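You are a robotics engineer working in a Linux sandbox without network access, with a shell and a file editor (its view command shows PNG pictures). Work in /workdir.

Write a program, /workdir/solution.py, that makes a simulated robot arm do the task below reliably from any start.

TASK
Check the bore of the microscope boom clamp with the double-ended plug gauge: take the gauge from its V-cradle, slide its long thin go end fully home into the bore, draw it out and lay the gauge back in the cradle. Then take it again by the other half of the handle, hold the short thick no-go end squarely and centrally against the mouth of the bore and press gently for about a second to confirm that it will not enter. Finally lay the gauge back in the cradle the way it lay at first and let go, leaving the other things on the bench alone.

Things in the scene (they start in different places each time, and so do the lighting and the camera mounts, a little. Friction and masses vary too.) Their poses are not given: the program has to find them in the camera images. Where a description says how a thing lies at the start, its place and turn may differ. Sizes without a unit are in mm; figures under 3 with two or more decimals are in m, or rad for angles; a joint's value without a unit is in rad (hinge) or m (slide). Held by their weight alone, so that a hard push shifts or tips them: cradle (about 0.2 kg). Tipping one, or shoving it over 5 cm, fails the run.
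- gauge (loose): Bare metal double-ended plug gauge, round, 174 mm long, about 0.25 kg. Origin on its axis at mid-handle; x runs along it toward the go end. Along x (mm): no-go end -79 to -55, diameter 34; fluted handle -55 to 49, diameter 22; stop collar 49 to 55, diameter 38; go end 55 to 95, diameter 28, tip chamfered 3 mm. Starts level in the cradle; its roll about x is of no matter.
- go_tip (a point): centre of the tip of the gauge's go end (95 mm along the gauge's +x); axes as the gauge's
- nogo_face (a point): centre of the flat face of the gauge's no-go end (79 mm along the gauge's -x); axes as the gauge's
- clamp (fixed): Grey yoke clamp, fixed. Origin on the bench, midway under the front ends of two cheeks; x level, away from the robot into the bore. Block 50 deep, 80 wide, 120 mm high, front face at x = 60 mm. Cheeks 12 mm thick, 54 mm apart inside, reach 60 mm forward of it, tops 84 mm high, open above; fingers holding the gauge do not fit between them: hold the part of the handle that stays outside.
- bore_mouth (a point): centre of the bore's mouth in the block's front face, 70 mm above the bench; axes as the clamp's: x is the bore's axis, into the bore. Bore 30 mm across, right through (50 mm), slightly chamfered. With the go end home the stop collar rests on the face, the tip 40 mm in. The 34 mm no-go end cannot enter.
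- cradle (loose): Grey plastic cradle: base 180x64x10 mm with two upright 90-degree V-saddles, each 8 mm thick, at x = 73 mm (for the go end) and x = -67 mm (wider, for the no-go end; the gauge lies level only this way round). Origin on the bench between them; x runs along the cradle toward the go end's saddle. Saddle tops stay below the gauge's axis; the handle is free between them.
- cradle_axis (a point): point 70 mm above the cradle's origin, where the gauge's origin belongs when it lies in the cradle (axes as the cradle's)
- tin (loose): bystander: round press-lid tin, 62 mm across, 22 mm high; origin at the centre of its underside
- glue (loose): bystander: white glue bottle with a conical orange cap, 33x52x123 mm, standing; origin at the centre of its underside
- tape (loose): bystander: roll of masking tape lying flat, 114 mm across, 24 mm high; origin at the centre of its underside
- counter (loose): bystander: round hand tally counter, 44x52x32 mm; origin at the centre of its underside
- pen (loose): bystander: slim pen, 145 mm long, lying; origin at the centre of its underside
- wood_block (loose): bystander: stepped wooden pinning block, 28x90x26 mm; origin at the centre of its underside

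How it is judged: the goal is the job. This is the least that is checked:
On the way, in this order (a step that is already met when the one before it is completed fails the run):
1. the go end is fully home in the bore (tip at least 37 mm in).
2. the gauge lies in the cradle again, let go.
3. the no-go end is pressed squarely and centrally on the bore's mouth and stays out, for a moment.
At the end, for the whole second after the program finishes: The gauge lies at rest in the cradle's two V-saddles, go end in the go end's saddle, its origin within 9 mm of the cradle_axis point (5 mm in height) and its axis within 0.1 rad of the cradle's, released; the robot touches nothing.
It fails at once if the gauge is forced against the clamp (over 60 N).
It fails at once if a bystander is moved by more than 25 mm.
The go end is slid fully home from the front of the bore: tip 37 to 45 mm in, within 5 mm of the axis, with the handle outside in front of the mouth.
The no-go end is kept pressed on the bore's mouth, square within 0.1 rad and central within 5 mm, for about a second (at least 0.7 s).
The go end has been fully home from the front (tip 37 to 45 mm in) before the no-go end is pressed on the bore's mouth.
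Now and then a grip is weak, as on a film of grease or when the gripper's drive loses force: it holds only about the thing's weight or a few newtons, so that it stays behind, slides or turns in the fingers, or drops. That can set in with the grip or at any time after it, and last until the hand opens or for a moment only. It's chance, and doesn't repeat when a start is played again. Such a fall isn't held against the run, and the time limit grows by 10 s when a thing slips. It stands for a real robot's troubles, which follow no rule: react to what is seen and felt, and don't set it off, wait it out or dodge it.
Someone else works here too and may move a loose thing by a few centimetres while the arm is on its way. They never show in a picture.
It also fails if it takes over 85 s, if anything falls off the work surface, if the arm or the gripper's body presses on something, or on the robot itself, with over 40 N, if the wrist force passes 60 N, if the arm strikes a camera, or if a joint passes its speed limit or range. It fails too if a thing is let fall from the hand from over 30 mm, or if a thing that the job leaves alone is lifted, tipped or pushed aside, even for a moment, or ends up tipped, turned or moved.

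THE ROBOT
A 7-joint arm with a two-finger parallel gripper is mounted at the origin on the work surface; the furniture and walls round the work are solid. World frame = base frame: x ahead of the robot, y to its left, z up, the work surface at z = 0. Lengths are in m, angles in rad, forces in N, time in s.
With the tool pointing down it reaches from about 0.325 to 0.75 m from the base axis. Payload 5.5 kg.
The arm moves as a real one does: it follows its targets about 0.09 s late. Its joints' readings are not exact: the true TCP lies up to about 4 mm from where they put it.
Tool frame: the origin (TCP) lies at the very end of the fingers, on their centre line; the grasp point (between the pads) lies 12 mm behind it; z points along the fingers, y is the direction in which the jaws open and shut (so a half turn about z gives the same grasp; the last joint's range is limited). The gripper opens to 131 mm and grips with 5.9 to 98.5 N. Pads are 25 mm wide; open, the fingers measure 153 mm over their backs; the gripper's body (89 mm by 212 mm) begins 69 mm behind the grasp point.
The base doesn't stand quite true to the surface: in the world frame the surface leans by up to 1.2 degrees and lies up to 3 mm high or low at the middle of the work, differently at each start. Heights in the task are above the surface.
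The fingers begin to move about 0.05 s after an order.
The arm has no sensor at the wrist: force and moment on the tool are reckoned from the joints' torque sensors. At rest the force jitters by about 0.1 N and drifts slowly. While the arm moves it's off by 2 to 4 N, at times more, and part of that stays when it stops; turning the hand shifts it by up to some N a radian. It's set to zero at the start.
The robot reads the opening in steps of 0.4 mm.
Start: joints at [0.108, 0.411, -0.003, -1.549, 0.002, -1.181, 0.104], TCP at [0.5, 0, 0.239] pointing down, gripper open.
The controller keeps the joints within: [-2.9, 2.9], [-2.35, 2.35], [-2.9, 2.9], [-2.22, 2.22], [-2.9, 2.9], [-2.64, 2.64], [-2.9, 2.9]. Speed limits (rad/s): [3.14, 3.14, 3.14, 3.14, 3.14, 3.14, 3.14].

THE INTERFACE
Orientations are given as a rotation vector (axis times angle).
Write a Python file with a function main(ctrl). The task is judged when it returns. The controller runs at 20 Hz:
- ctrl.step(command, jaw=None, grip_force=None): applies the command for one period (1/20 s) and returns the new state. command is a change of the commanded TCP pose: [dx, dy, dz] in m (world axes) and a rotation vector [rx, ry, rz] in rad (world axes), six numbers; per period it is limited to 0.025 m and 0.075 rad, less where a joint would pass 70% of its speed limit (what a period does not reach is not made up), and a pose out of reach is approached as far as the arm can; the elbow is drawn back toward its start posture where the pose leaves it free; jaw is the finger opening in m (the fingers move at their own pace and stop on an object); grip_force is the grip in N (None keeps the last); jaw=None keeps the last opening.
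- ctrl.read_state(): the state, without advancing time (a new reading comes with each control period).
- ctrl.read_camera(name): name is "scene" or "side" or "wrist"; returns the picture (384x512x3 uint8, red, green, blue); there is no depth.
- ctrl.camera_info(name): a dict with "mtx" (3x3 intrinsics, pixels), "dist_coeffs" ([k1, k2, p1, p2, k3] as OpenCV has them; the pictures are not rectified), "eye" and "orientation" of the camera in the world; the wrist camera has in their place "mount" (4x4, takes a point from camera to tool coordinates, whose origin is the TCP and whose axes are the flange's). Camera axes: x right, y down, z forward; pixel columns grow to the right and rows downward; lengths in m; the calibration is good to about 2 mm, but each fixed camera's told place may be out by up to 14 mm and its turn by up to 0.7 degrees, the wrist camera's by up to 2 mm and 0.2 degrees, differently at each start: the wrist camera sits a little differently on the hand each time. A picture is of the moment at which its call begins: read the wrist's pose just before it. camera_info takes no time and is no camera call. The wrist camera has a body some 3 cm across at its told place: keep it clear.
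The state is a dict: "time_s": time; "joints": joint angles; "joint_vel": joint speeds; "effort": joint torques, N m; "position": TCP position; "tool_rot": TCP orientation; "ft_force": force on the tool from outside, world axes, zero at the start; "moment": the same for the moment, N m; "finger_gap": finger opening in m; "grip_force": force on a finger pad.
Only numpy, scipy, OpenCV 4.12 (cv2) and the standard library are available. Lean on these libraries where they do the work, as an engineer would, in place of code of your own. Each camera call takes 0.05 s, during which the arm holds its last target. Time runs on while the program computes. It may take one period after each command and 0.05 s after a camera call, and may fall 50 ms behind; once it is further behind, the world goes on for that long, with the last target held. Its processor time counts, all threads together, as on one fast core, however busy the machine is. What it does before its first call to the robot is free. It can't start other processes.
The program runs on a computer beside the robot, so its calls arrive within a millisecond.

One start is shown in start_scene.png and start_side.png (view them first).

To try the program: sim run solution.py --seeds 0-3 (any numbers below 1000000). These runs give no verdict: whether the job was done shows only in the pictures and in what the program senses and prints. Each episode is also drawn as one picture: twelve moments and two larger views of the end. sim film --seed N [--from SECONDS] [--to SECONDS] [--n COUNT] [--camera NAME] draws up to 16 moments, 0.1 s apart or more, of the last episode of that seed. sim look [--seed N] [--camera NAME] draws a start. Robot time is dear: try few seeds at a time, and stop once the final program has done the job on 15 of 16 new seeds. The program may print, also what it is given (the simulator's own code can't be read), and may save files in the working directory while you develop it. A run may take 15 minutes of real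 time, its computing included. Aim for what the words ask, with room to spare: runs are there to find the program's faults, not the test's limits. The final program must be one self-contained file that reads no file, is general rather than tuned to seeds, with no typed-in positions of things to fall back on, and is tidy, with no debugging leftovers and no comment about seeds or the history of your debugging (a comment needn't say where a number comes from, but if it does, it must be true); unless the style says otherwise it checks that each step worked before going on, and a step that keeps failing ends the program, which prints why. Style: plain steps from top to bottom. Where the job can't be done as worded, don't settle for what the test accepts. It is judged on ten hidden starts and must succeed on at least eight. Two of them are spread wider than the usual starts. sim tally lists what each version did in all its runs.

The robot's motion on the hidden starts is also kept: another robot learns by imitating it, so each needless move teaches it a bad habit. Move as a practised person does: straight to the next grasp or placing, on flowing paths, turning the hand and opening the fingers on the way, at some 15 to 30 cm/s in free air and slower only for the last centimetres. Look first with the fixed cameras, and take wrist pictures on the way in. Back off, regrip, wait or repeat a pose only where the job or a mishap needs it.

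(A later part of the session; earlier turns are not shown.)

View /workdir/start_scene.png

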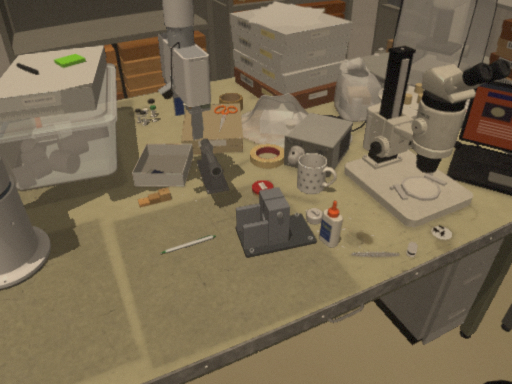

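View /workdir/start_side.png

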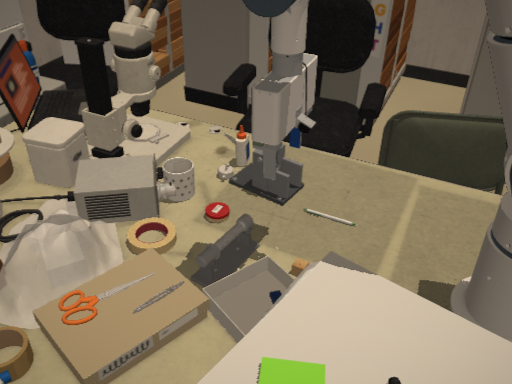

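```bash
cd /workdir && cat -n solution.py | sed -n 1,480p
```

```bash
cd /workdir && cat -n solution.py | sed -n 481,1000p
```

```bash
cd /workdir && cat dev/go.sh dev/rec.py dev/sum.py; sim tally
```

```text
     1	"""Check the clamp's bore with the double-ended plug gauge.
     2	
     3	The fixed cameras find the clamp and the cradle. Wrist pictures taken on the way refine their poses
     4	and show how the gauge sits in the fingers. Contacts are made by feel. After any mishap the gauge
     5	goes back into its cradle, and the check that was cut short starts again from there.
     6	"""
     7	from collections import deque, namedtuple
     8	from copy import copy
     9	from itertools import product
    10	
    11	import cv2
    12	import numpy as np
    13	from numpy.linalg import inv, norm
    14	from scipy import ndimage
    15	from scipy.spatial.transform import Rotation
    16	
    17	cv2.setNumThreads(1)
    18	
    19	MM = 1e-3
    20	X, Y, Z = np.eye(3)
    21	PERIOD = 0.05
    22	CAMERAS = ("scene", "side", "wrist")
    23	START = (0.5, 0, 0.239, 0, 0, 0)    # the arm's commanded pose at the start, as coords()
    24	
    25	AXIS_HEIGHT = 70 * MM       # of the bore, and of the gauge in its cradle
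    26	FACE_X = 60 * MM            # the block's front face, in the clamp's frame
    27	GO_DEPTH = 40 * MM
    28	PAD_DEPTH = 13 * MM         # how far the finger tips reach past the gauge's axis
    29	CLEAR_HEIGHT = 140 * MM     # anything carried above this passes over the clamp and the bystanders
    30	STANDOFF = 14 * MM          # from the gauge's end to the face while it moves up or down between the cheeks
    31	JAW_OPEN = 66 * MM
    32	FIRM_GRIP, LOOSE_GRIP, PRESS = 70.0, 6.0, 10.0                  # N
    33	FAST, BRISK, CAREFUL, SLOW = 0.27, 0.2, 0.15, 0.08              # m/s
    34	TURN_RATE = 1.4                                                 # rad/s
    35	SLIP_ANGLE, SLIP_SLIDE = 0.04, 6 * MM
    36	ATTEMPTS = 5
    37	
    38	# An end of the gauge: which way it points along the gauge's x, where its face and its saddle are,
    39	# and where the handle is held to use it, so that the fingers stay in front of the cheeks.
    40	End = namedtuple("End", "name sign face_x saddle_x grasp_x")
    41	GO = End("go", 1, 95 * MM, 73 * MM, -28 * MM)
    42	NO_GO = End("no-go", -1, -79 * MM, -67 * MM, 14 * MM)
    43	
    44	
    45	class Mishap(Exception):
    46	    """A step did not work, but may be tried again."""
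    47	
    48	
    49	class GiveUp(Exception):
    50	    """The job cannot go on."""
    51	
    52	
    53	def trace(*a):
    54	    pass
    55	
    56	
    57	# ---------------------------------------------------------------------------------- geometry
    58	
    59	def frame(position=(0, 0, 0), rotvec=(0, 0, 0)):
    60	    pose = np.eye(4)
    61	    pose[:3, :3] = cv2.Rodrigues(np.array(rotvec, float))[0]
    62	    pose[:3, 3] = position
    63	    return pose
    64	
    65	
    66	SEAT = frame(AXIS_HEIGHT * Z)
    67	MOUTH = frame([FACE_X, 0, AXIS_HEIGHT])
    68	HALF_TURN = frame(rotvec=np.pi * Z)
    69	POINT_DOWN = frame(rotvec=np.pi * X)
    70	
    71	
    72	def apply(pose, points):
    73	    return points @ pose[:3, :3].T + pose[:3, 3]
    74	
    75	
    76	def unit(vectors):
    77	    return vectors / (norm(vectors, axis=-1, keepdims=True) + 1e-12)
    78	
    79	
    80	def rotvec_of(pose):
    81	    return Rotation.from_matrix(pose[:3, :3]).as_rotvec()
    82	
    83	
    84	def pitched(angle, x):
    85	    """A turn about the y axis through the point at x; a positive angle lowers the +x side."""
    86	    return frame(x * X, angle * Y) @ frame(-x * X)
    87	
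    88	
    89	def coords(tool):
    90	    """A tool pose as x, y, z, yaw, pitch and roll, the angles counted from pointing down."""
    91	    return np.r_[tool[:3, 3], Rotation.from_matrix((tool @ POINT_DOWN)[:3, :3]).as_euler("ZYX")]
    92	
    93	
    94	def tool_pose(place):
    95	    return frame(place[:3], Rotation.from_euler("ZYX", place[3:]).as_rotvec()) @ POINT_DOWN
    96	
    97	
    98	def shifted(place, shift):
    99	    return place + np.r_[shift, 0, 0, 0]
   100	
   101	
   102	def raised(place, height):
   103	    return shifted(place, max(height - place[2], 0) * Z)
   104	
   105	
   106	def spread(*sigmas, about=0.0):
   107	    """A pose covariance from three deviations in mm and three in mrad, turning about the point at x = about."""
   108	    root = np.diag(sigmas) * 1e-3
   109	    root[:3, 3:] = np.cross(about * X, root[3:, 3:]).T
   110	    return root @ root.T
   111	
   112	
   113	def grid(xs, ys, zs=(0.0,)):
   114	    return np.stack(np.meshgrid(xs, ys, zs, indexing="ij"), -1).reshape(-1, 3)
   115	
   116	
   117	def stations(low, high, pitch):
   118	    return np.linspace(low, high, max(int((high - low) / pitch), 1) + 2)[1:-1]
   119	
   120	
   121	def thinned(points, directions, count):
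   122	    pick = np.linspace(0, len(points) - 1, count).astype(int)
   123	    return points[pick], directions[pick]
   124	
   125	
   126	class Shape:
   127	    """A solid made of boxes and of rods along x, all in mm.
   128	
   129	    boxes: (x0, x1, y0, y1, z0, z1, how far rounding moves the top edges in).
   130	    rods: (x0, x1, radius at x0, radius at x1, height of the axis).
   131	    fillers: boxes that hide things but whose own edges are not looked for.
   132	    """
   133	
   134	    def __init__(self, boxes=(), rods=(), fillers=()):
   135	        self.boxes = np.array([*boxes, *fillers], float).reshape(-1, 7) * MM
   136	        self.rods = np.array(rods, float).reshape(-1, 5) * MM
   137	        self.parts = [grid(*box[:6].reshape(3, 2)) for box in self.boxes]
   138	        points, tangents = [np.empty((0, 3))], [np.empty((0, 3))]
   139	        for box, axis in product(self.boxes[:len(boxes)], range(3)):
   140	            ends = box[:6].reshape(3, 2)
   141	            edge = grid(*(stations(*ends[i], 4 * MM) if i == axis else ends[i] for i in range(3)))
   142	            rounded = (edge[:, [2]] == box[5]) & (np.arange(3) != axis)
   143	            points.append(edge - box[6] * rounded * np.sign(edge - ends.mean(1)))
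   144	            tangents.append(np.tile(np.eye(3)[axis], (len(edge), 1)))
   145	        turn = np.linspace(0, 2 * np.pi, 28, endpoint=False)
   146	        radial = np.c_[0 * turn, np.cos(turn), np.sin(turn)]
   147	        for x0, x1, r0, r1, z in self.rods:
   148	            self.parts.append(np.vstack([[x0, 0, z] + r0 * radial, [x1, 0, z] + r1 * radial]))
   149	            points.append(self.parts[-1])
   150	            tangents.append(np.tile(np.cross(X, radial), (2, 1)))
   151	        self.points, self.tangents = np.vstack(points), np.vstack(tangents)
   152	        self.spine = np.array([(x, z, r0) for x0, x1, r0, r1, z in self.rods if r0 == r1
   153	                               for x in stations(x0, x1, 3 * MM)]).reshape(-1, 3)
   154	
   155	    def distance(self, points):
   156	        """From the nearest of the points to the nearest box."""
   157	        low, high = self.boxes[:, None, 0:6:2], self.boxes[:, None, 1:6:2]
   158	        return norm(points - np.clip(points, low, high), axis=2).min()
   159	
   160	    def hit(self, eye, points):
   161	        """Where the ray from the eye through each point first meets the shape (1 at the point)."""
   162	        rays = points - eye + 1e-12
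   163	        spans = []
   164	        for box in self.boxes:
   165	            ends = box[:6].reshape(3, 2) + (box[6] + 0.1 * MM) * np.array([1, -1])
   166	            a, b = (ends[:, 0] - eye) / rays, (ends[:, 1] - eye) / rays
   167	            spans.append((np.minimum(a, b).max(1), np.maximum(a, b).min(1)))
   168	        square = (rays[:, 1:] ** 2).sum(1)
   169	        for x0, x1, r0, r1, z in self.rods:
   170	            off = eye[1:] - [0, z]
   171	            mid = -(rays[:, 1:] @ off) / square
   172	            half = np.sqrt(np.maximum(mid ** 2 - (off @ off - (min(r0, r1) - 0.1 * MM) ** 2) / square, 0))
   173	            a, b = (x0 - eye[0]) / rays[:, 0], (x1 - eye[0]) / rays[:, 0]
   174	            spans.append((np.maximum(mid - half, np.minimum(a, b)), np.minimum(mid + half, np.maximum(a, b))))
   175	        return np.min([np.where((near < far) & (near > 0), near, np.inf) for near, far in spans], axis=0)
   176	
   177	    def edges(self, eye):
   178	        """The edge points that the eye sees, the direction across the edge at each, and which
   179	        of them lie on the silhouette (there the direction points outward)."""
   180	        points, tangents = [self.points], [self.tangents]
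   181	        x, z, r = self.spine.T
   182	        toward = np.arctan2(eye[2] - z, eye[1])
   183	        graze = np.arccos(np.minimum(r / np.hypot(eye[1], eye[2] - z), 1))
   184	        for turn in (toward + graze, toward - graze):
   185	            points.append(np.c_[x, r * np.cos(turn), z + r * np.sin(turn)])
   186	            tangents.append(np.tile(X, (len(x), 1)))
   187	        points, tangents = np.vstack(points), np.vstack(tangents)
   188	        across = np.cross(unit(points - eye), tangents)
   189	        seen = (self.hit(eye, points) > 0.998) & (norm(across, axis=1) > 0.35)
   190	        points, across = points[seen], unit(across[seen])
   191	        across[np.isinf(self.hit(eye, points - 2 * MM * across))] *= -1
   192	        return points, across, np.isinf(self.hit(eye, points + 0.4 * MM * across))
   193	
   194	
   195	def gauge_rods(z):
   196	    return [(-79, -55, 17, 17, z), (-55, 49, 11, 11, z), (49, 55, 19, 19, z),
   197	            (55, 92, 14, 14, z), (92, 95, 14, 11, z)]
   198	
   199	
   200	def hand_shape(gap):
   201	    """What the hand hides from the wrist camera, in the tool frame."""
   202	    half = gap / 2 / MM
   203	    return Shape(fillers=[(-13, 13, half, half + 12, -75, 0, 0), (-13, 13, -half - 12, -half, -75, 0, 0),
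   204	                          (-100, 25, -150, 150, -130, -81, 0)])
   205	
   206	
   207	CRADLE_BASE = [(-90, 90, -32, 32, 0, 10, 0.4)]
   208	SADDLES = [(69, 77, -18, 18, 10, 56, 0), (-71, -63, -20, 20, 10, 54, 0)]
   209	CLAMP_BLOCK = (60, 110, -40, 40, 10, 120, 0)
   210	GAUGE = Shape(rods=gauge_rods(0))
   211	CRADLE = Shape(CRADLE_BASE, fillers=SADDLES)
   212	LOADED_CRADLE = Shape(CRADLE_BASE, gauge_rods(70), SADDLES)
   213	CLAMP = Shape([CLAMP_BLOCK, (0, 180, -55, 55, 0, 10, 0.5),
   214	               (0, 60.3, 27, 39, 10, 84, 0.5), (0, 60.3, -39, -27, 10, 84, 0.5)])
   215	NARROW_JAW = 42 * MM
   216	HAND_POINTS = MM * np.vstack([      # fingers (at the narrow opening), body and camera, in the tool frame
   217	    grid((-13, 0, 13), (-33, -21, 21, 33), np.arange(-80, 1, 10)),
   218	    grid(np.linspace(-45, 45, 9), np.linspace(-106, 106, 19), (-81, -105, -130)),
   219	    grid((65, 100), (-10, 25), (-165,))])
   220	
   221	
   222	# ------------------------------------------------------------------------------------ vision
   223	
   224	# A pose with its covariance (in its own axes), the number of its edge points that were not
   225	# hidden, and the share of those that lay on an edge of the picture.
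   226	Estimate = namedtuple("Estimate", "pose cov count support", defaults=(0, 0.0))
   227	
   228	ON_BENCH = spread(8, 8, 5, 12, 12, 60)
   229	PICTURE_TO_PICTURE = spread(1.5, 1.5, 0.6, 1.5, 1.5, 4)
   230	RANDOM = np.random.default_rng(0)
   231	
   232	
   233	def sample(image, u, v):
   234	    """Interpolate an image; NaN outside it."""
   235	    return cv2.remap(image, u.astype(np.float32, copy=False), v.astype(np.float32, copy=False),
   236	                     cv2.INTER_LINEAR, borderValue=(np.nan,) * 4)
   237	
   238	
   239	class View:
   240	    """A rectified picture and the pose of its camera."""
   241	
   242	    def __init__(self, image, info, pose):
   243	        self.mtx, self.pose = info["mtx"], pose
   244	        self.rgb = cv2.undistort(image, self.mtx, info["dist_coeffs"]).astype(np.float32)
   245	        _, green, blue = cv2.split(cv2.GaussianBlur(self.rgb, (0, 0), 0.7))
   246	        # The bench is yellower than the grey parts, in light and shadow alike. NaN means hidden.
   247	        self.yellow = (green - blue) / (green + blue + 10)
   248	        self.tone = np.log(green + 20)
   249	
   250	    def pixels(self, pose, points):
   251	        image = apply(inv(self.pose) @ pose, points) @ self.mtx.T
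   252	        return image[:, :2] / np.maximum(image[:, 2:], 0.01)
   253	
   254	    def lookup(self, poses, points, *images):
   255	        """The images' values at the points, one row for each of the poses."""
   256	        cameras = (self.mtx @ inv(self.pose)[:3] @ poses).astype(np.float32)
   257	        points = np.c_[points, np.ones(len(points))].astype(np.float32)
   258	        u, v, w = (cameras[:, i] @ points.T for i in range(3))
   259	        return [sample(image, u / w, v / w) for image in images]
   260	
   261	    def edges(self, shape, pose):
   262	        return shape.edges(apply(inv(pose), self.pose[:3, 3]))
   263	
   264	    def without(self, shape, pose):
   265	        """This view with everything behind a shape hidden."""
   266	        mask = np.zeros(self.yellow.shape, np.uint8)
   267	        for part in shape.parts:
   268	            cv2.fillConvexPoly(mask, cv2.convexHull(self.pixels(pose, part).round().astype(np.int32)), 1)
   269	        view = copy(self)
   270	        view.yellow = np.where(cv2.dilate(mask, np.ones((3, 3))), np.float32(np.nan), self.yellow)
   271	        return view
   272	
   273	    def outline_match(self, shape, pose, shifts=np.zeros((1, 3)), margin=2 * MM, count=120, par=0.4):
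   274	        """For each shift of the pose, how well the silhouette has grey inside and bench outside.
   275	
   276	        A perfect match scores 1 - par, bare bench -par, and what is hidden counts for nothing.
   277	        """
   278	        points, across, rim = self.edges(shape, pose)
   279	        points, outward = thinned(points[rim], across[rim], count)
   280	        poses = np.tile(pose, (len(shifts), 1, 1))
   281	        poses[:, :3, 3] += shifts
   282	        (outside,), (inside,) = (self.lookup(poses, points + side * outward, self.yellow)
   283	                                 for side in (margin, -margin))
   284	        return np.nansum(np.clip((outside - inside) / 0.06, -0.5, 1) - par, axis=1) / count
   285	
   286	    def edge_match(self, points, across, poses, blur=0.0):
   287	        """For each pose, the contrast across the edges, taken over a pixel or the blur (in m) each way."""
   288	        pixel = norm((poses[0] - self.pose)[:3, 3]) / self.mtx[0, 0]
   289	        step = max(blur, 1.1 * pixel) * across
   290	        (tone_a, yellow_a), (tone_b, yellow_b) = (self.lookup(poses, points + side, self.tone, self.yellow)
   291	                                                  for side in (step, -step))
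   292	        contrast = np.sqrt((tone_a - tone_b) ** 2 + 64 * (yellow_a - yellow_b) ** 2)
   293	        return np.nansum(contrast / (contrast + 0.2) - 0.3, axis=1) / len(points)
   294	
   295	    def find_edges(self, pixels, normals, rim, reach):
   296	        """How far along each normal the likeliest edge lies, and how plain it is (NaN if not usable)."""
   297	        steps = np.arange(-reach - 2, reach + 2.1, 0.5)
   298	        u, v = (pixels[:, [i]] + normals[:, [i]] * steps for i in range(2))
   299	        rgb = sum(sample(self.rgb, u + t * normals[:, [1]], v - t * normals[:, [0]]) for t in (-1, 0, 1))
   300	        yellow = sample(self.yellow, u, v)
   301	        change = rgb[:, 5:-1] + rgb[:, 4:-2] - rgb[:, 2:-4] - rgb[:, 1:-5]
   302	        # Against the bench only the change of hue counts: shading on a rounded rim would shift the edge.
   303	        rows = np.arange(len(u))
   304	        grey = unit(rgb[rows, np.nan_to_num(yellow, nan=1).argmin(1)])[:, None]
   305	        on_bench = np.abs(yellow[:, -1] - yellow[:, 0]) > 0.045
   306	        slope = np.where(on_bench[:, None], 6 * norm(np.cross(change, grey), axis=2), norm(change, axis=2))
   307	        before, here, after = slope[:, :-2], slope[:, 1:-1], slope[:, 2:]
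   308	        contrast = here / (norm(rgb[:, 4:-4], axis=2) + 100)
   309	        colour = np.minimum(np.abs(yellow[:, 8:] - yellow[:, :-8]) / 0.05, 1)
   310	        plain = contrast / (contrast + 0.15) * (1 + colour)
   311	        unusable = np.isnan(plain[:, plain.shape[1] // 2]) | (on_bench & ~rim)
   312	        plain = np.nan_to_num(plain) * ((here >= before) & (here > after) & (contrast > 0.04))
   313	        at = steps[4:-4] + 0.25 * (after - before) / np.maximum(2 * here - before - after, 1e-6)
   314	        best = rows, (plain * np.exp(-0.5 * (steps[4:-4] / reach) ** 2)).argmax(1)
   315	        return np.where(plain[best] > 0, at[best], 0), np.where(unusable, np.nan, plain[best])
   316	
   317	    def measure(self, edges, pose, reach):
   318	        """Each edge point's offset in pixels, its plainness, and its derivative by a change of pose."""
   319	        points, across, rim = edges
   320	        pixels = self.pixels(pose, points)
   321	        motion = (self.pixels(pose, points + 0.1 * MM * across) - pixels) / (0.1 * MM)
   322	        offset, plain = self.find_edges(pixels, unit(motion), rim, reach)
   323	        jacobian = np.c_[across, np.cross(points, across)] * norm(motion, axis=1)[:, None]
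   324	        return np.c_[offset, plain, jacobian][np.isfinite(plain)]
   325	
   326	
   327	def search(views, shape, prior, tries):
   328	    """The change of pose that best matches the edges, by sampling the prior ever more narrowly."""
   329	    edges = [thinned(*view.edges(shape, prior.pose)[:2], 110) for view in views]
   330	    root = np.linalg.cholesky(prior.cov)
   331	    size = np.sqrt(prior.cov.diagonal()[:3].max())
   332	    best = np.zeros((1, 6))
   333	    for scale, keep in ((1.2, 20), (0.4, 8), (0.12, 1)):
   334	        draws = np.vstack([best, RANDOM.choice(best, tries) + scale * RANDOM.standard_normal((tries, 6))])
   335	        deltas = draws @ root.T
   336	        moves = np.tile(np.eye(4), (len(deltas), 1, 1))
   337	        moves[:, :3, :3], moves[:, :3, 3] = Rotation.from_rotvec(deltas[:, 3:]).as_matrix(), deltas[:, :3]
   338	        poses = prior.pose @ moves
   339	        scores = sum(view.edge_match(*seen, poses, 0.35 * scale * size) for view, seen in zip(views, edges))
   340	        best = draws[np.argsort(0.0005 * (draws ** 2).sum(1) - scores)[:keep]]
   341	    return root @ best[0]
   342	
   343	
   344	def fit(views, shape, prior, tries=350):
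   345	    """Update an estimate by fitting the shape's edges to the pictures."""
   346	    delta = search(views, shape, prior, tries) if tries else np.zeros(6)
   347	    pose = prior.pose @ frame(delta[:3], delta[3:])
   348	    edges = [view.edges(shape, pose) for view in views]
   349	    for reach in (3, 2.5, 2):
   350	        rows = np.vstack([view.measure(seen, pose, reach) for view, seen in zip(views, edges)])
   351	        plain, jacobian = rows[:, 1], rows[:, 2:]
   352	        target = rows[:, 0] + jacobian @ delta
   353	        for scale in (reach / 2, reach / 3, reach / 3):
   354	            weight = 0.5 * plain / (1 + ((target - jacobian @ delta) / scale) ** 2) ** 2
   355	            information = inv(prior.cov) + jacobian.T @ (weight[:, None] * jacobian)
   356	            delta = np.linalg.solve(information, jacobian.T @ (weight * target))
   357	        pose = prior.pose @ frame(delta[:3], delta[3:])
   358	    on_edge = (np.abs(target - jacobian @ delta) < 0.8) & (plain > 0)
   359	    return Estimate(pose, inv(information), len(rows), on_edge.sum() / max(len(rows), 1))
   360	
   361	
   362	def edge_score(views, shape, pose):
   363	    return sum(view.edge_match(*view.edges(shape, pose)[:2], pose[None])[0] for view in views)
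   364	
   365	
   366	def best_near(views, shape, pose, span, turns):
   367	    """The best silhouette match among level shifts and turns (in degrees) of a pose."""
   368	    steps = np.arange(-span, span + MM, 5 * MM)
   369	    shifts = grid(steps, steps)
   370	    poses = [frame(pose[:3, 3], turn * Z) @ frame(rotvec=rotvec_of(pose)) for turn in np.radians(turns)]
   371	    scores = np.array([sum(view.outline_match(shape, turned, shifts, 4 * MM, 60, 0.5) for view in views)
   372	                       for turned in poses])
   373	    i, j = np.unravel_index((scores - 0.5 * norm(shifts, axis=1)).argmax(), scores.shape)
   374	    return frame(shifts[j]) @ poses[i]
   375	
   376	
   377	def candidates(views, shape, height, count):
   378	    """The likeliest level poses of a shape anywhere in front of the robot."""
   379	    xs, ys = np.arange(-0.27, 0.28, 0.012), np.arange(-0.5, 0.5, 0.012)
   380	    shifts = grid(xs, ys)
   381	    poses = [frame([0.53, 0, height], yaw * Z) for yaw in np.arange(24) * np.pi / 12]
   382	    total = 0
   383	    for view in views:
   384	        scores = np.array([view.outline_match(shape, pose, shifts, 9 * MM, 48) for pose in poses])
   385	        scores = scores.reshape(len(poses), len(xs), len(ys))
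   386	        # The cameras disagree by a cell or two, as their told places are a little out.
   387	        total = total + ndimage.maximum_filter(scores, (1, 3, 3)) + 0.1 * scores
   388	    peaks = np.flatnonzero(total == ndimage.maximum_filter(total, (5, 7, 7), mode="wrap"))
   389	    peaks = peaks[np.argsort(-total.flat[peaks])[:count]]
   390	    return [frame(shifts[peak % len(shifts)]) @ poses[peak // len(shifts)] for peak in peaks]
   391	
   392	
   393	def locate(name, shape, guesses, views):
   394	    """Fit each guess to each of the views (the wrist's last) and keep the guess that matches best.
   395	
   396	    Returns the estimate, and the poses at which the fixed cameras saw the thing.
   397	    """
   398	    def judge(guess):
   399	        starts = [best_near([view], shape, guess, 30 * MM, (-9, -3, 3, 9)) for view in views]
   400	        fits = [fit([view], shape, Estimate(start, ON_BENCH), 0) for view, start in zip(views, starts)]
   401	        return sum(view.outline_match(shape, found.pose)[0] for view, found in zip(views, fits)), fits
   402	
   403	    score, (*far, near) = max(map(judge, guesses), key=lambda result: result[0])
   404	    trace("locate", name, score, near)
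   405	    if score < 0.2:
   406	        raise GiveUp(f"the {name} is not to be seen")
   407	    if near.count > 150 and near.support > 0.6:
   408	        best = near._replace(cov=near.cov + spread(2, 2, 3, 5, 5, 15))
   409	    else:
   410	        best = max(far, key=lambda found: found.support)._replace(cov=2 * ON_BENCH)
   411	    return best, [found.pose for found in far]
   412	
   413	
   414	def follow(view, shape, known, min_count):
   415	    """Update an estimate from a wrist picture, if that shows enough of the thing."""
   416	    found = fit([view], shape, known._replace(cov=known.cov + PICTURE_TO_PICTURE))
   417	    trace("track", "clamp" if shape is CLAMP else "cradle", found)
   418	    return found if found.count >= min_count and found.support > 0.6 else known
   419	
   420	
   421	def look_around(views, shape, known):
   422	    """The estimate, unless the pictures contradict it and show the thing somewhere near instead."""
   423	    def agreement(pose):
   424	        nudges = grid(*[np.arange(-3, 4) * MM] * 2)
   425	        return np.mean([view.outline_match(shape, pose, nudges, 3 * MM, par=0.9).max() for view in views])
   426	
   427	    here = agreement(known.pose)
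   428	    if here > 0:
   429	        return known
   430	    guess = best_near(views, shape, known.pose, 70 * MM, (-24, -16, -8, 0, 8, 16, 24))
   431	    moved = fit(views, shape, Estimate(guess, spread(4, 4, 2, 4, 4, 60)))
   432	    trace("around", here, agreement(moved.pose), moved)
   433	    if moved.count > 30 and moved.support > 0.5 and agreement(moved.pose) > here + 0.05:
   434	        trace("moved", moved)
   435	        return moved._replace(cov=moved.cov + spread(2, 2, 2, 4, 4, 15))
   436	    return known
   437	
   438	
   439	# ------------------------------------------------------------------------------------ motion
   440	
   441	def progress(time, duration, ramp):
   442	    """The share of a leg done at a time, with the speed ramping smoothly up and down."""
   443	    def distance(t):
   444	        rising = np.clip(t, 0, ramp)
   445	        return (rising - ramp / np.pi * np.sin(np.pi * rising / ramp)) / 2 + np.maximum(t - ramp, 0)
   446	
   447	    return (distance(time) - distance(time - duration + ramp)) / (duration - ramp)
   448	
   449	
   450	class Arm:
   451	    """Steers the tool along targets given as coords(), and works the gripper and the cameras."""
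   452	
   453	    def __init__(self, ctrl):
   454	        self.ctrl = ctrl
   455	        self.state = ctrl.read_state()
   456	        self.target = np.array(START)
   457	        self.sent = tool_pose(self.target)
   458	        self.periods_adrift = 0
   459	        self.jaw, self.grip = JAW_OPEN, FIRM_GRIP
   460	        self.forces = deque([self.state["ft_force"]], maxlen=4)
   461	
   462	    @property
   463	    def tool(self):
   464	        return frame(self.state["position"], self.state["tool_rot"])
   465	
   466	    @property
   467	    def recent_force(self):
   468	        return np.mean(self.forces, axis=0)
   469	
   470	    def step(self, target):
   471	        """Command one period toward the target, making up any earlier command that the arm fell short of."""
   472	        short = coords(self.sent) - coords(self.tool)
   473	        adrift = norm(short[:3]) > 12 * MM or norm(short[3:]) > 0.05
   474	        self.periods_adrift = self.periods_adrift + 1 if adrift and norm(self.state["joint_vel"]) < 0.06 else 0
   475	        if self.periods_adrift > 2:
   476	            self.sent, self.periods_adrift = self.tool, 0
   477	        wanted = tool_pose(target)
   478	        shift, turn = (wanted - self.sent)[:3, 3], rotvec_of(wanted @ inv(self.sent))
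   479	        share = min(1, 0.025 / (norm(shift) + 1e-9), 0.075 / (norm(turn) + 1e-9))
   480	        self.sent = frame(self.sent[:3, 3] + share * shift, share * turn) @ frame(rotvec=rotvec_of(self.sent))
```

```text
   481	        self.state = self.ctrl.step(share * np.r_[shift, turn], jaw=self.jaw, grip_force=self.grip)
   482	        self.target = target
   483	        self.forces.append(self.state["ft_force"])
   484	
   485	    def glide(self, route, look=None, feel=None):
   486	        """Flow through the (place, speed) legs that route() lists, rounding the corners.
   487	
   488	        feel() is called every period, look() at each corner and just before the end; what they learn
   489	        may change the route on the way.
   490	        """
   491	        start, rest_force = self.target, self.recent_force
   492	        places, speeds = map(np.array, zip(*route()))
   493	        legs = np.diff([start, *places], axis=0)
   494	        cruise = np.maximum(norm(legs[:, :3], axis=1) / speeds, norm(legs[:, 3:], axis=1) / TURN_RATE)
   495	        ramps = np.minimum(0.4, np.sqrt(0.4 * cruise) + 0.02)
   496	        durations = np.maximum(cruise, ramps) + ramps
   497	        overlaps = np.minimum(ramps[:-1], ramps[1:])
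   498	        begins = np.r_[0, np.cumsum(durations[:-1] - overlaps)]
   499	        end = begins[-1] + durations[-1]
   500	        moments = deque([*(begins[1:] + 0.6 * overlaps), end - 0.3] if look else [])
   501	        time = lag = 0.0
   502	        while time < end or lag > MM:
   503	            change = np.array([place for place, _ in route()]) - places
   504	            lag = max(norm(change[-1, :3]), 0.12 * norm(change[-1, 3:]))
   505	            places += min(0.5, 8 * MM / (lag + 1e-9)) * change
   506	            if lag < 10 * MM or time < begins[-1]:      # the last leg waits for a goal that has moved
   507	                time += PERIOD
   508	            self.step(start + progress(time - begins, durations, ramps) @ np.diff([start, *places], axis=0))
   509	            if norm(self.state["ft_force"] - rest_force) > 25:
   510	                self.step(coords(self.tool))
   511	                raise Mishap("the hand met something on its way")
   512	            if feel:
   513	                feel()
   514	            if moments and time >= moments[0]:
   515	                moments.popleft()
   516	                look()
   517	
   518	    def picture(self, name):
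   519	        info = self.ctrl.camera_info(name)
   520	        self.state = self.ctrl.read_state()
   521	        pose = self.tool @ info["mount"] if name == "wrist" else frame(info["eye"], info["orientation"])
   522	        view = View(self.ctrl.read_camera(name), info, pose)
   523	        return view.without(hand_shape(self.state["finger_gap"]), self.tool) if name == "wrist" else view
   524	
   525	    def close_fingers(self):
   526	        """Grip, and say whether the fingers stopped on something as thick as the handle."""
   527	        self.jaw, self.grip = 0.0, FIRM_GRIP
   528	        last_gap = np.inf
   529	        for count in range(16):
   530	            self.step(self.target)
   531	            gap = self.state["finger_gap"]
   532	            if self.state["grip_force"] > 0.8 * FIRM_GRIP or count > 2 and gap > last_gap - 0.2 * MM:
   533	                break
   534	            last_gap = gap
   535	        return self.on_handle()
   536	
   537	    def open_fingers(self, jaw=JAW_OPEN):
   538	        self.jaw = jaw
   539	        for _ in range(16):
   540	            self.step(self.target)
   541	            if self.state["finger_gap"] > 32 * MM:
   542	                return
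   543	        raise GiveUp("the fingers do not open")
   544	
   545	    def on_handle(self):
   546	        return 17 * MM < self.state["finger_gap"] < 26 * MM
   547	
   548	    def grip_is_weak(self):
   549	        return self.state["grip_force"] < 0.8 * self.grip
   550	
   551	
   552	# --------------------------------------------------------------------------------------- job
   553	
   554	def grasp(end, x):
   555	    """The tool's pose on the gauge's handle at x, with the wrist camera over the given end."""
   556	    return frame([x, 0, -PAD_DEPTH], (end.sign < 0) * np.pi * Z) @ POINT_DOWN
   557	
   558	
   559	class Job:
   560	    """What is known of the clamp, the cradle and the gauge, and the steps that are done with them."""
   561	
   562	    def __init__(self, ctrl):
   563	        self.arm = Arm(ctrl)
   564	        self.first_views = views = [self.arm.picture(name) for name in CAMERAS]
   565	        self.clamp, self.clamp_from_afar = locate("clamp", CLAMP, candidates(views[:2], CLAMP, 0, 2), views)
   566	        guesses = candidates(views[:2], LOADED_CRADLE, 0, 2)
   567	        self.cradle, _ = locate("cradle", LOADED_CRADLE, [*guesses, guesses[0] @ HALF_TURN], views)
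   568	        self.bore_felt = False      # once it is, pictures no longer change the clamp's pose
   569	        self.offset = 0.0           # of the gauge along the cradle, while it lies there
   570	        self.stray = None           # estimate of the gauge while it lies anywhere else
   571	        self.held = None            # pose of the gauge in the tool frame, while it is in the fingers
   572	        self.end = GO               # the end under the wrist camera
   573	        self.slipped = False        # the gauge may no longer sit in the fingers as self.held has it
   574	        self.doubtful = False       # it has slipped, so that self.held is rough and the grip may be weak
   575	
   576	    # What is known
   577	
   578	    def seated_gauge(self):
   579	        return self.cradle.pose @ SEAT @ frame(self.offset * X)
   580	
   581	    def note_grasp(self, gauge, end):
   582	        self.held, self.end, self.stray = inv(self.arm.tool) @ gauge, end, None
   583	        self.slipped = self.doubtful = False
   584	
   585	    def held_at(self):
   586	        """Where along the gauge the pads are."""
   587	        return apply(inv(self.held), -PAD_DEPTH * Z)[0]
   588	
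   589	    def droop(self):
   590	        """By how much the gauge has turned in the fingers, go end down."""
   591	        return np.arcsin(self.held[2, 0])
   592	
   593	    def tip(self):
   594	        """The middle of the working end's face, from the bore's mouth, in the clamp's axes."""
   595	        return apply(inv(self.clamp.pose @ MOUTH) @ self.arm.tool @ self.held, self.end.face_x * X)
   596	
   597	    def at_bore(self, depth):
   598	        """The place of the tool that puts the working end on the bore's axis, at this depth."""
   599	        gauge = frame(depth * X, (self.end.sign < 0) * np.pi * Z) @ frame(-self.end.face_x * X)
   600	        return coords(self.clamp.pose @ MOUTH @ gauge @ inv(self.held))
   601	
   602	    def drawn_out(self, extra):
   603	        """The place of the tool, straight back from where it is, that leaves the end clear of the face."""
   604	        return shifted(self.arm.target, -(self.tip()[0] + STANDOFF + extra) * self.clamp.pose[:3, 0])
   605	
   606	    def in_bore(self):
   607	        return self.tip()[0] > -STANDOFF + 2 * MM and norm(self.tip()[1:]) < 25 * MM
   608	
   609	    def down_at_cradle(self):
   610	        """From this close the gauge's edges cannot be told from those of the cradle behind it."""
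   611	        hand = apply(inv(self.cradle.pose @ SEAT), self.arm.tool[:3, 3])
   612	        return norm(hand[:2]) < 60 * MM and hand[2] < 35 * MM
   613	
   614	    def carry_height(self):
   615	        corners = apply(self.held, np.vstack(GAUGE.parts))
   616	        return CLEAR_HEIGHT + max(corners[:, 2].max(), 0)
   617	
   618	    # Looking and feeling
   619	
   620	    def all_views(self):
   621	        """All three pictures, with the fixed cameras put right by where they saw the clamp."""
   622	        views = [self.arm.picture(name) for name in CAMERAS]
   623	        for view, seen in zip(views, self.clamp_from_afar):
   624	            view.pose = frame(((self.clamp.pose - seen) @ MOUTH)[:3, 3]) @ view.pose
   625	        return views
   626	
   627	    def follow_cradle(self, view, gauge, shape):
   628	        """Update the cradle, which may have been moved; gauge() is the pose of the gauge that hides it."""
   629	        before = self.cradle.pose
   630	        self.cradle = look_around([view.without(GAUGE, gauge()) if shape is CRADLE else view], shape, self.cradle)
   631	        self.cradle = follow(view.without(GAUGE, gauge()), CRADLE, self.cradle, 40)
   632	        if norm((self.cradle.pose - before)[:3, 3]) > 10 * MM and self.down_at_cradle():
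   633	            raise Mishap("the cradle was moved from under the hand")
   634	
   635	    def watch_cradle(self):
   636	        """Update the cradle and the gauge in it; say whether the gauge is missing from it."""
   637	        view = self.arm.picture("wrist")
   638	        self.follow_cradle(view, self.seated_gauge, LOADED_CRADLE)
   639	        if self.down_at_cradle():
   640	            return False
   641	        gauge = fit([view], GAUGE, Estimate(self.seated_gauge(), spread(4, 1, 0.7, 1, 4, 6)))
   642	        trace("seat", inv(self.cradle.pose @ SEAT) @ gauge.pose, gauge)
   643	        if gauge.count > 60 and gauge.support > 0.38:
   644	            self.offset = (inv(self.cradle.pose) @ gauge.pose)[0, 3]
   645	        return gauge.count > 60 and gauge.support <= 0.38
   646	
   647	    def watch_held(self, tolerance=SLIP_ANGLE):
   648	        """Update how the gauge sits in the fingers; return the wrist view of everything else."""
   649	        view = self.arm.picture("wrist")
   650	        gauge, x = self.arm.tool @ self.held, self.held_at()
   651	        if not self.down_at_cradle():
   652	            steady, free = (fit([view], GAUGE, Estimate(gauge, cov)) for cov in
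   653	                            (spread(2, 0.5, 0.1, 1, 1, 4, about=x), spread(4, 0.7, 0.5, 1, 70, 6, about=x)))
   654	            change = inv(gauge) @ free.pose
   655	            turn = abs(rotvec_of(change)[1])
   656	            gain = edge_score([view], GAUGE, free.pose) - edge_score([view], GAUGE, steady.pose)
   657	            trace("held", inv(self.arm.tool) @ free.pose, self.held, gain, steady.support, free)
   658	            moved = gain > 0.02 and (turn > SLIP_ANGLE or abs(change[0, 3]) > SLIP_SLIDE)
   659	            if moved and turn > tolerance or max(steady.support, free.support) < 0.4:
   660	                self.slipped = True
   661	                raise Mishap("the gauge moved in the fingers")
   662	            gauge = free.pose if moved else steady.pose if steady.support > 0.65 else gauge
   663	            self.held = inv(self.arm.tool) @ gauge
   664	        return view.without(GAUGE, gauge)
   665	
   666	    def watch_way_to_clamp(self):
   667	        view = self.watch_held()
   668	        if not self.bore_felt:
   669	            self.clamp = follow(view, CLAMP, look_around([view], CLAMP, self.clamp), 90)
   670	
   671	    def watch_way_to_cradle(self):
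   672	        view = self.watch_held(tolerance=0.2)
   673	        self.follow_cradle(view, lambda: self.arm.tool @ self.held, CRADLE)
   674	
   675	    def feel_grip(self):
   676	        if not self.arm.on_handle() or self.arm.grip_is_weak() and not self.doubtful:
   677	            self.slipped = True
   678	            raise Mishap("the grip gave way")
   679	
   680	    # Moves
   681	
   682	    def travel(self, goal, height, speed, look, feel=None, first=()):
   683	        """Go to goal() over an arc at the given height, or straight if it is right there."""
   684	        start = first[-1][0] if first else self.arm.target
   685	        away = goal() - start
   686	        hop = norm(away[:2]) > (25 if away[2] < -30 * MM else 7) * MM or away[2] > 14 * MM or norm(away[3:]) > 0.15
   687	        top = np.r_[start[:2], height, start[3], goal()[4:]]
   688	        rise = [(top, BRISK)] if hop and start[2] < height - MM else []
   689	        self.arm.glide(lambda: [*first, *rise, *[(raised(goal(), height), FAST)] * int(hop), (goal(), speed)],
   690	                       look, feel)
   691	
   692	    def take(self, end):
   693	        """Take the gauge from the cradle by the half of the handle away from the given end."""
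   694	        def goal():
   695	            return coords(self.seated_gauge() @ grasp(end, end.grasp_x))
   696	
   697	        def look():
   698	            if self.watch_cradle():
   699	                self.stray = Estimate(self.seated_gauge(), ON_BENCH)
   700	                raise Mishap("the gauge does not lie in its cradle")
   701	
   702	        near = norm((goal() - self.arm.target)[:2]) < 80 * MM
   703	        self.travel(goal, 115 * MM if near else CLEAR_HEIGHT + 10 * MM, CAREFUL, look)
   704	        gripped = self.arm.close_fingers()
   705	        if not gripped or self.arm.grip_is_weak():
   706	            self.arm.open_fingers()
   707	            self.stray = None if gripped else Estimate(self.seated_gauge(), ON_BENCH)
   708	            raise Mishap("no firm grip on the handle")
   709	        self.watch_cradle()
   710	        self.note_grasp(self.seated_gauge(), end)
   711	        trace("grasp", self.held)
   712	
   713	    def bring_to_mouth(self):
   714	        self.travel(lambda: self.at_bore(-STANDOFF), self.carry_height(), CAREFUL,
   715	                    self.watch_way_to_clamp, self.feel_grip)
   716	
   717	    def push(self, stop, dwell):
   718	        """Advance along the bore's axis until the gauge has borne on something for the dwell.
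   719	
   720	        The tip is steered onto the axis, but the go end yields to side forces once it is in the mouth.
   721	        Returns where the tip was when it last moved freely.
   722	        """
   723	        arm, axes = self.arm, self.clamp.pose[:3, :3]
   724	        depth, aside, rest_force = -STANDOFF, np.zeros(3), arm.recent_force
   725	        free_tip, bearing = self.tip(), []
   726	        for count in range(round(8 / PERIOD)):
   727	            tip = self.tip()
   728	            if tip[0] < -5 * MM and norm(arm.state["ft_force"] - rest_force) < 4:
   729	                rest_force = arm.recent_force
   730	            force = (arm.state["ft_force"] - rest_force) @ axes
   731	            if self.end is GO and tip[0] > -2 * MM:
   732	                aside += 0.08 * MM * (force - np.clip(force, -1.5, 1.5)) * (Y + Z)
   733	            elif count > 2:
   734	                aside = np.clip(aside - 0.12 * tip * (Y + Z), -4 * MM, 4 * MM)
   735	            speed = np.clip(5 * (stop - depth), 0.018, 0.04 if depth < 6 * MM else 0.07)
   736	            depth += PERIOD * (min(speed, 2.5 * MM * (PRESS + force[0])) if force[0] < -3 else speed)
   737	            trace("push", depth, tip, force, aside)
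   738	            if norm(force) < 4:
   739	                free_tip = tip
   740	            bearing = [*bearing, tip[0]] if force[0] < -0.5 * PRESS else []
   741	            # Short of the stop, the chamfers get a while to guide the tip in.
   742	            periods = round((dwell if tip[0] > stop - 3 * MM else 1.5) / PERIOD)
   743	            if len(bearing) >= periods and bearing[-1] - bearing[-periods] < MM:
   744	                return free_tip
   745	            if tip[0] > stop + 5 * MM:
   746	                break
   747	            arm.step(shifted(self.at_bore(depth), axes @ aside))
   748	            self.feel_grip()
   749	        self.slipped = True
   750	        raise Mishap("the gauge met no firm stop")
   751	
   752	    def slide_home(self):
   753	        free_tip = self.push(GO_DEPTH, 0.15)
   754	        depth = self.tip()[0]
   755	        if depth < GO_DEPTH - 3 * MM:
   756	            self.clamp = self.clamp._replace(cov=spread(3, 3, 4, 8, 8, 20))
   757	            raise Mishap(f"the go end stopped {depth / MM:.0f} mm into the bore")
   758	        self.clamp = self.clamp._replace(pose=self.clamp.pose @ frame(free_tip * (Y + Z)))
   759	        self.bore_felt = True
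   760	        print(f"go end home, {depth / MM:.1f} mm in")
   761	
   762	    def press_on_mouth(self):
   763	        self.push(0.0, 1.1)
   764	        self.watch_held()
   765	        tip = self.tip()
   766	        if abs(tip[0]) > 4 * MM or norm(tip[1:]) > 3.5 * MM:
   767	            raise Mishap("the no-go end was not on the middle of the mouth")
   768	        print(f"no-go end stays out, {norm(tip[1:]) / MM:.1f} mm off centre")
   769	
   770	    def over_cradle(self, share, lift):
   771	        """The place of the upright tool that puts the gauge's lower end over its saddle, if the gauge
   772	        still has this share of its droop."""
   773	        droop, x = self.droop(), self.held_at()
   774	        angle, low_end = share * droop, GO if droop > 0 else NO_GO
   775	        lift += 12 * MM * angle ** 2 + 40 * MM * min(abs(angle), 0.1)   # a slanted rod rides higher in a V
   776	        gauge = self.cradle.pose @ SEAT @ frame(lift * Z) @ pitched(angle, low_end.saddle_x)
   777	        return coords(gauge @ pitched(droop - angle, x) @ inv(self.held))
   778	
   779	    def lay_in_cradle(self):
   780	        """Draw the gauge clear of the clamp, carry it to the cradle, set it down and let go."""
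   781	        arm = self.arm
   782	        out = [(self.drawn_out(4 * MM), SLOW)] if self.in_bore() else []
   783	        self.travel(lambda: self.over_cradle(1, (10 if self.doubtful else 3.5) * MM), self.carry_height(), CAREFUL,
   784	                    self.watch_way_to_cradle, self.feel_grip, out)
   785	        if self.doubtful or abs(self.droop()) > SLIP_ANGLE:     # in a loose grip the saddle turns the gauge level
   786	            arm.grip = LOOSE_GRIP
   787	            arm.glide(lambda: [(self.over_cradle(0.5, 4 * MM), SLOW), (self.over_cradle(0, 3 * MM), SLOW)])
   788	        rest_force, lowest = arm.recent_force, self.over_cradle(0, -4 * MM)[2]
   789	        while arm.target[2] > lowest and (arm.state["ft_force"] - rest_force)[2] < 3.5:
   790	            arm.step(shifted(arm.target, -0.6 * MM * Z))
   791	        trace("down", (inv(self.cradle.pose @ SEAT) @ arm.tool @ self.held)[:3, 3], arm.state["ft_force"] - rest_force)
   792	        arm.open_fingers()
   793	        self.held, self.offset = None, 0.0
   794	
   795	    def stand_clear(self):
   796	        """Raise the hand and check that the gauge lies properly in the cradle."""
   797	        above = raised(self.arm.target, CLEAR_HEIGHT)
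   798	        self.arm.glide(lambda: [(above, BRISK)])
   799	        if self.watch_cradle() or abs(self.offset) > 6 * MM:
   800	            self.stray = Estimate(self.seated_gauge(), ON_BENCH)
   801	            raise Mishap("the gauge does not lie properly in its cradle")
   802	
   803	    # Putting things right
   804	
   805	    def review_hold(self):
   806	        """After a slip, find out how the gauge sits in the fingers now, if it still does."""
   807	        arm = self.arm
   808	        if arm.on_handle() and self.tip()[0] > 25 * MM and self.in_bore():
   809	            arm.open_fingers(NARROW_JAW)    # the bore bears the gauge while the grip is renewed
   810	            arm.close_fingers()
   811	        if arm.on_handle() and self.in_bore():
   812	            clear = self.drawn_out(15 * MM)
   813	            arm.glide(lambda: [(clear, SLOW)])
   814	        lift = arm.target[2] - self.over_cradle(0, 0)[2]
   815	        if arm.on_handle() and not (self.down_at_cradle() and lift < 12 * MM):
   816	            for _ in range(2):
   817	                arm.step(arm.target)
   818	            views, x = [arm.picture("wrist")], self.held_at()
   819	            level = arm.tool @ self.held @ pitched(-self.droop(), x) @ frame(-MM * Z)
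   820	            priors = [Estimate(level @ pitched(angle, x), spread(8, 0.7, 1.5, 1, 70, 6, about=x))
   821	                      for angle in np.arange(-1.2, 1.3, 0.15)]
   822	            found = max((fit(views, GAUGE, prior) for prior in priors),
   823	                        key=lambda found: edge_score(views, GAUGE, found.pose))
   824	            trace("review", inv(arm.tool) @ found.pose, found)
   825	            self.held = inv(arm.tool) @ found.pose
   826	        self.slipped, self.doubtful = False, True
   827	        if not arm.on_handle():
   828	            self.held, self.stray = None, Estimate(arm.tool @ self.held, ON_BENCH)
   829	            arm.open_fingers()
   830	
   831	    def resting_places(self, bare_views):
   832	        """Rough poses that a fallen gauge may have: in the cradle, in the bore, propped on one
   833	        saddle, or wherever else the pictures show something like it."""
   834	        seat = self.cradle.pose @ SEAT
   835	        yield Estimate(seat, spread(8, 2, 2, 1, 15, 15))
   836	        yield Estimate(self.clamp.pose @ MOUTH @ frame(-60 * MM * X), spread(8, 2, 3, 1, 40, 15))
   837	        for end, slide, turn in product((GO, NO_GO), (0, 30 * MM), (-0.3, 0, 0.3)):
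   838	            saddle = frame(end.saddle_x * X)
   839	            pose = seat @ saddle @ frame(rotvec=turn * Z) @ frame(rotvec=-0.36 * end.sign * Y) @ inv(saddle)
   840	            yield Estimate(pose @ frame(end.sign * slide * X), spread(10, 4, 4, 1, 70, 110, about=end.saddle_x))
   841	        for guess in candidates(bare_views, GAUGE, 22 * MM, 4):
   842	            if norm((guess - self.stray.pose)[:2, 3]) < 0.35 and norm(guess[:2, 3]) < 0.78:
   843	                for way, angle in product((np.eye(4), HALF_TURN), (-0.3, 0, 0.3)):
   844	                    pose = guess @ way @ frame(abs(angle) * 70 * MM * Z, angle * Y)
   845	                    yield Estimate(pose, spread(10, 8, 8, 1, 100, 90))
   846	
   847	    def find_gauge(self):
   848	        """Look for a gauge that is not in the fingers, from above where it was last."""
   849	        target = self.arm.target
   850	        above = np.r_[target[:2], max(0.22, target[2] + 30 * MM), target[3], 0, 0]
   851	        self.arm.glide(lambda: [(above, BRISK)])
   852	        views = self.all_views()
   853	        self.cradle = look_around(views, CRADLE, self.cradle)
   854	        bare = [view.without(CLAMP, self.clamp.pose).without(CRADLE, self.cradle.pose) for view in views]
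   855	        for view, first in zip(bare, self.first_views[:2]):     # only what is newly grey can be the gauge
   856	            view.yellow = view.yellow - first.yellow
   857	
   858	        def score(found):
   859	            outline = sum(view.outline_match(GAUGE, found.pose)[0] for view in bare)
   860	            return 0.5 * outline + edge_score(views, GAUGE, found.pose) + edge_score(views[-1:], GAUGE, found.pose)
   861	
   862	        rough = sorted((fit(views, GAUGE, prior, 250) for prior in self.resting_places(bare)), key=score)
   863	        fits = [fit(views, GAUGE, found._replace(cov=spread(6, 3, 5, 1, 60, 40))) for found in rough[-4:]]
   864	        for f in rough + fits:
   865	            trace("cand", score(f), f)
   866	        found = max(fits + rough[-1:], key=score)
   867	        if score(found) < 0.3:
   868	            raise Mishap("the gauge is not to be seen")
   869	        self.stray = found
   870	        view = views[-1].without(GAUGE, found.pose)     # the fall may have nudged the cradle
   871	        self.cradle = follow(view, CRADLE, look_around([view], CRADLE, self.cradle), 50)
   872	        seat = inv(self.cradle.pose @ SEAT) @ found.pose
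   873	        if norm(seat[:3, 3]) < 6 * MM and norm(seat[:3, 0] - X) < 0.05:
   874	            self.stray, self.offset = None, seat[0, 3]
   875	
   876	    def pick_up_stray(self):
   877	        """Grip the gauge where it lies, as near its middle and as upright as the clamp and cradle allow."""
   878	        arm = self.arm
   879	
   880	        def tool_for(end, x, roll):
   881	            gauge = self.stray.pose
   882	            upright = np.arctan2(-gauge[2, 1], gauge[2, 2])
   883	            return gauge @ frame(rotvec=(upright + roll) * X) @ grasp(end, x)
   884	
   885	        def cost(end, x, roll):
   886	            tool = tool_for(end, x, roll)
   887	            points = np.vstack([apply(tool, HAND_POINTS - back * Z) for back in (0, 30 * MM, 60 * MM)])
   888	            room = min(CLAMP.distance(apply(inv(self.clamp.pose), points)),
   889	                       CRADLE.distance(apply(inv(self.cradle.pose), points)), 8 * MM)
   890	            twist = abs(coords(tool)[3] - np.arctan2(tool[1, 3], tool[0, 3]))
   891	            return (-room / MM + 2 * abs(roll) + 20 * abs(x - 7 * MM) + 10 * (twist > 2.6)
   892	                    + 0.3 * abs(coords(tool)[3] - arm.target[3]))
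   893	
   894	        def goal():
   895	            tool = tool_for(*choice)
   896	            lowest = apply(inv(self.cradle.pose) @ tool, HAND_POINTS)[:, 2].min()
   897	            return shifted(coords(tool), max(4 * MM - lowest, 0) * Z)
   898	
   899	        def look():
   900	            view = arm.picture("wrist")
   901	            found = fit([view], GAUGE, self.stray._replace(cov=spread(6, 6, 2, 1, 15, 50)), 800)
   902	            trace("stray", found)
   903	            if found.count < 60 or found.support < 0.4:
   904	                raise Mishap("the gauge is not where it was seen")
   905	            self.stray = found
   906	
   907	        choice = min(product((GO, NO_GO), np.array([7, -12, -35, 30]) * MM, (0, -0.3, 0.3, -0.6, 0.6)),
   908	                     key=lambda option: cost(*option))
   909	        trace("choice", choice[0].name, choice[1], float(choice[2]), cost(*choice))
   910	        arm.jaw = NARROW_JAW
   911	        arm.glide(lambda: [(shifted(goal(), -0.11 * tool_for(*choice)[:3, 2]), FAST),
   912	                           (shifted(goal(), -0.03 * tool_for(*choice)[:3, 2]), CAREFUL)], look)
   913	        arm.glide(lambda: [(goal(), 0.04)])
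   914	        if not arm.close_fingers():
   915	            arm.open_fingers()
   916	            raise Mishap("the fingers missed the handle")
   917	        end, x, roll = choice
   918	        gauge = tool_for(end, x, roll) @ inv(grasp(end, x))
   919	        self.note_grasp(gauge, end)
   920	        self.held[1, 3] = 0
   921	
   922	    def put_back(self):
   923	        """Leave the gauge in its cradle and the fingers open, wherever the gauge is now."""
   924	        for _ in range(2 * ATTEMPTS):
   925	            try:
   926	                if self.held is not None and self.slipped:
   927	                    self.review_hold()
   928	                if self.stray:
   929	                    self.find_gauge()
   930	                if self.stray:
   931	                    self.pick_up_stray()
   932	                if self.held is not None:
   933	                    self.lay_in_cradle()
   934	                return
   935	            except Mishap as mishap:
   936	                print(f"while putting the gauge back: {mishap}")
   937	        raise GiveUp("the gauge could not be put back in its cradle")
   938	
   939	    def persist(self, name, *steps):
   940	        """Do the steps in turn; after a mishap put the gauge back and start them again."""
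   941	        for _ in range(ATTEMPTS):
   942	            try:
   943	                for step in steps:
   944	                    step()
   945	                return
   946	            except Mishap as mishap:
   947	                print(f"during {name}: {mishap}")
   948	                self.put_back()
   949	        raise GiveUp(f"{name} failed {ATTEMPTS} times")
   950	
   951	
   952	def main(ctrl):
   953	    try:
   954	        job = Job(ctrl)
   955	        job.persist("the go check", lambda: job.take(GO), job.bring_to_mouth, job.slide_home)
   956	        job.put_back()
   957	        job.persist("the no-go check", lambda: job.take(NO_GO), job.bring_to_mouth, job.press_on_mouth)
   958	        job.put_back()
   959	        job.persist("the last look", job.stand_clear)
   960	        print("done: the gauge lies in its cradle")
   961	    except GiveUp as reason:
   962	        print(f"stopped: {reason}")
```

```text
#!/bin/bash
cd /workdir; python3 dev/mk.py "$2"; sim run dev/run.py --seeds $1 > dev/last.log
python3 - <<'P'
import re,os
t=open('/workdir/dev/last.log').read()
for b in re.split(r'(?m)^(?=seed \d+:)',t):
    m=re.match(r'seed (\d+):.*?(/workdir/data/run_\d+.pkl)',b,re.S)
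    if m: os.rename(m[2],f'/workdir/data/r{m[1]}.pkl')
print(re.sub(r'\s*/workdir/data/run_\d+.pkl','',t))
P
import pickle as _pk, time as _tm, traceback as _tb
_main=main; _L=dict(steps=[],pics=[],trace=[]); _C=[None]
def trace(*a): _L['trace'].append((_C[0].read_state()['time_s'],)+tuple(tuple(x) if isinstance(x,tuple) else copy(x) for x in a))
class _Rec:
    def __init__(s,c): s.c=c
    def step(s,cmd,jaw=None,grip_force=None):
        st=s.c.step(cmd,jaw=jaw,grip_force=grip_force);_L['steps'].append((np.array(cmd),jaw,st));return st
    def read_state(s): return s.c.read_state()
    def camera_info(s,n): return s.c.camera_info(n)
    def read_camera(s,n):
        st=s.c.read_state();im=s.c.read_camera(n);_L['pics'].append({'name':n,'state':st,n:im,n+'_info':s.c.camera_info(n)});return im
def main(ctrl):
    _C[0]=ctrl
    try: _main(_Rec(ctrl))
    except Exception: print(_tb.format_exc())
    finally:
        n='/workdir/data/run_%d.pkl'%_tm.time_ns();_pk.dump(_L,open(n,'wb'));print(n)
def inject(grasp_no,delays,dur,jaw=0.03):
    """let the gauge go for a while, hiding the opening from the program"""
    import random
    delay=random.SystemRandom().choice(delays);d=random.SystemRandom().choice(dur);print('inject',grasp_no,delay,d)
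    S=dict(n=0,t0=None,last=None);orig=_Rec.step
    def fake(st):
        if S['t0'] is not None and S['t0']<st['time_s']<S['t0']+d+.16 and S['last']==0:
            st=dict(st,finger_gap=min(st['finger_gap'],.0214),grip_force=min(st['grip_force'],70) if st['grip_force']>60 else 20)
        return st
    def step(s,cmd,jaw_=None,grip_force=None,**k):
        j=k.get('jaw');t=s.c.read_state()['time_s']
        if j==0 and S['last']!=0:
            S['n']+=1
            if S['n']==grasp_no: S['t0']=t+.3+delay
        S['last']=j
        if S['t0'] is not None and S['t0']<=t<S['t0']+d and j==0: j=jaw
        return fake(orig(s,cmd,jaw=j,grip_force=grip_force))
    _Rec.step=step;_Rec.read_state=lambda s:fake(s.c.read_state())
import sys;sys.path.insert(0,'/workdir')
from c import *
np.set_printoptions(precision=1,suppress=True,linewidth=220)
for k in sys.argv[1:]:
    Lg=pickle.load(open(f'/workdir/data/r{k}.pkl','rb'));T=Lg['trace'];print('== seed',k);np.set_printoptions(legacy="1.21")
    S=[s for s in Lg['steps'] if s[1]==0];g=[(round(s[2]['time_s'],2),round(s[2]['grip_force']),round(s[2]['finger_gap']*1e3,1)) for p,s in zip(S,S[1:]) if p[2]['finger_gap']<.024 and s[2]['finger_gap']<.03 and(s[2]['grip_force']<60 or s[2]['finger_gap']<.019)]
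    if g: print(' grip',len(g),g[:8])
    H=[t for t in T if t[1]=='held']
    print(' pitch',[int(Rot.from_matrix((np.linalg.inv(t[3])@t[2])[:3,:3]).as_rotvec()[1]*1e3) for t in H],'gain',[int(t[4]*1e3) for t in H],'minsu %.2f'%min([t[5] for t in H]+[9]))
    print(' seat',[(round(float(t[2][0,3]*1e3),1),int(t[3][3]*100)) for t in T if t[1]=='seat'])
    for t in T:
        if t[1]=='moved': print(' moved',t[0],t[2][0][:3,3]*1e3)
    P=[t for t in T if t[1]=='push']
    for grp in np.split(np.arange(len(P)),np.flatnonzero(np.diff([t[0] for t in P])>1)+1):
        if len(grp):
            F=np.array([P[i][4] for i in grp]);D=np.array([P[i][3] for i in grp]);m=D[:,0]<D[-1,0]-.002;print(' push end',D[-1]*1e3,F[-1],'last free',D[m][-1]*1e3,'maxF before',abs(F[m]).max(0),'T %.1f'%(P[grp[-1]][0]-P[grp[0]][0]))
    print(' down',*[(t[2]*1e3,t[3]) for t in T if t[1]=='down'])
version 1, dev/grab.py: 2 runs, on seeds 0-1; peak wrist force 0 N, highest fall 0 mm, largest shift of a thing to be left alone 0 mm
version 2, dev/grab.py: 22 runs, on seeds 2-23; peak wrist force 1 N, highest fall 0 mm, largest shift of a thing to be left alone 0 mm
version 3, dev/ex1.py: 1 runs, on seeds 5; peak wrist force 4 N, highest fall 0 mm, largest shift of a thing to be left alone 0 mm
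version 4, dev/run.py: 1 runs, on seeds 5; peak wrist force 13 N, highest fall 0 mm, largest shift of a thing to be left alone 0 mm
version 5, dev/run.py: 8 runs, on seeds 0-3,6-7,11-12; peak wrist force 26 N, highest fall 0 mm, largest shift of a thing to be left alone 0 mm
version 6, dev/run.py: 8 runs, on seeds 2-3,6-7,11-14; peak wrist force 18 N, highest fall 0 mm, largest shift of a thing to be left alone 0 mm
version 7, dev/run.py: 4 runs, on seeds 15-18; peak wrist force 18 N, highest fall 82 mm, largest shift of a thing to be left alone 0 mm
version 8, dev/run.py: 2 runs, on seeds 19-20; peak wrist force 13 N, highest fall 96 mm, largest shift of a thing to be left alone 50 mm
version 9, dev/run.py: 1 runs, on seeds 21; peak wrist force 14 N, highest fall 20 mm, largest shift of a thing to be left alone 0 mm
version 10, dev/run.py: 1 runs, on seeds 22; peak wrist force 21 N, highest fall 2 mm, largest shift of a thing to be left alone 0 mm
version 11, dev/run.py: 1 runs, on seeds 23; peak wrist force 12 N, highest fall 33 mm, largest shift of a thing to be left alone 0 mm
version 12, dev/run.py: 1 runs, on seeds 24; peak wrist force 13 N, highest fall 3 mm, largest shift of a thing to be left alone 0 mm
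The program as it stands hasn't run.
```

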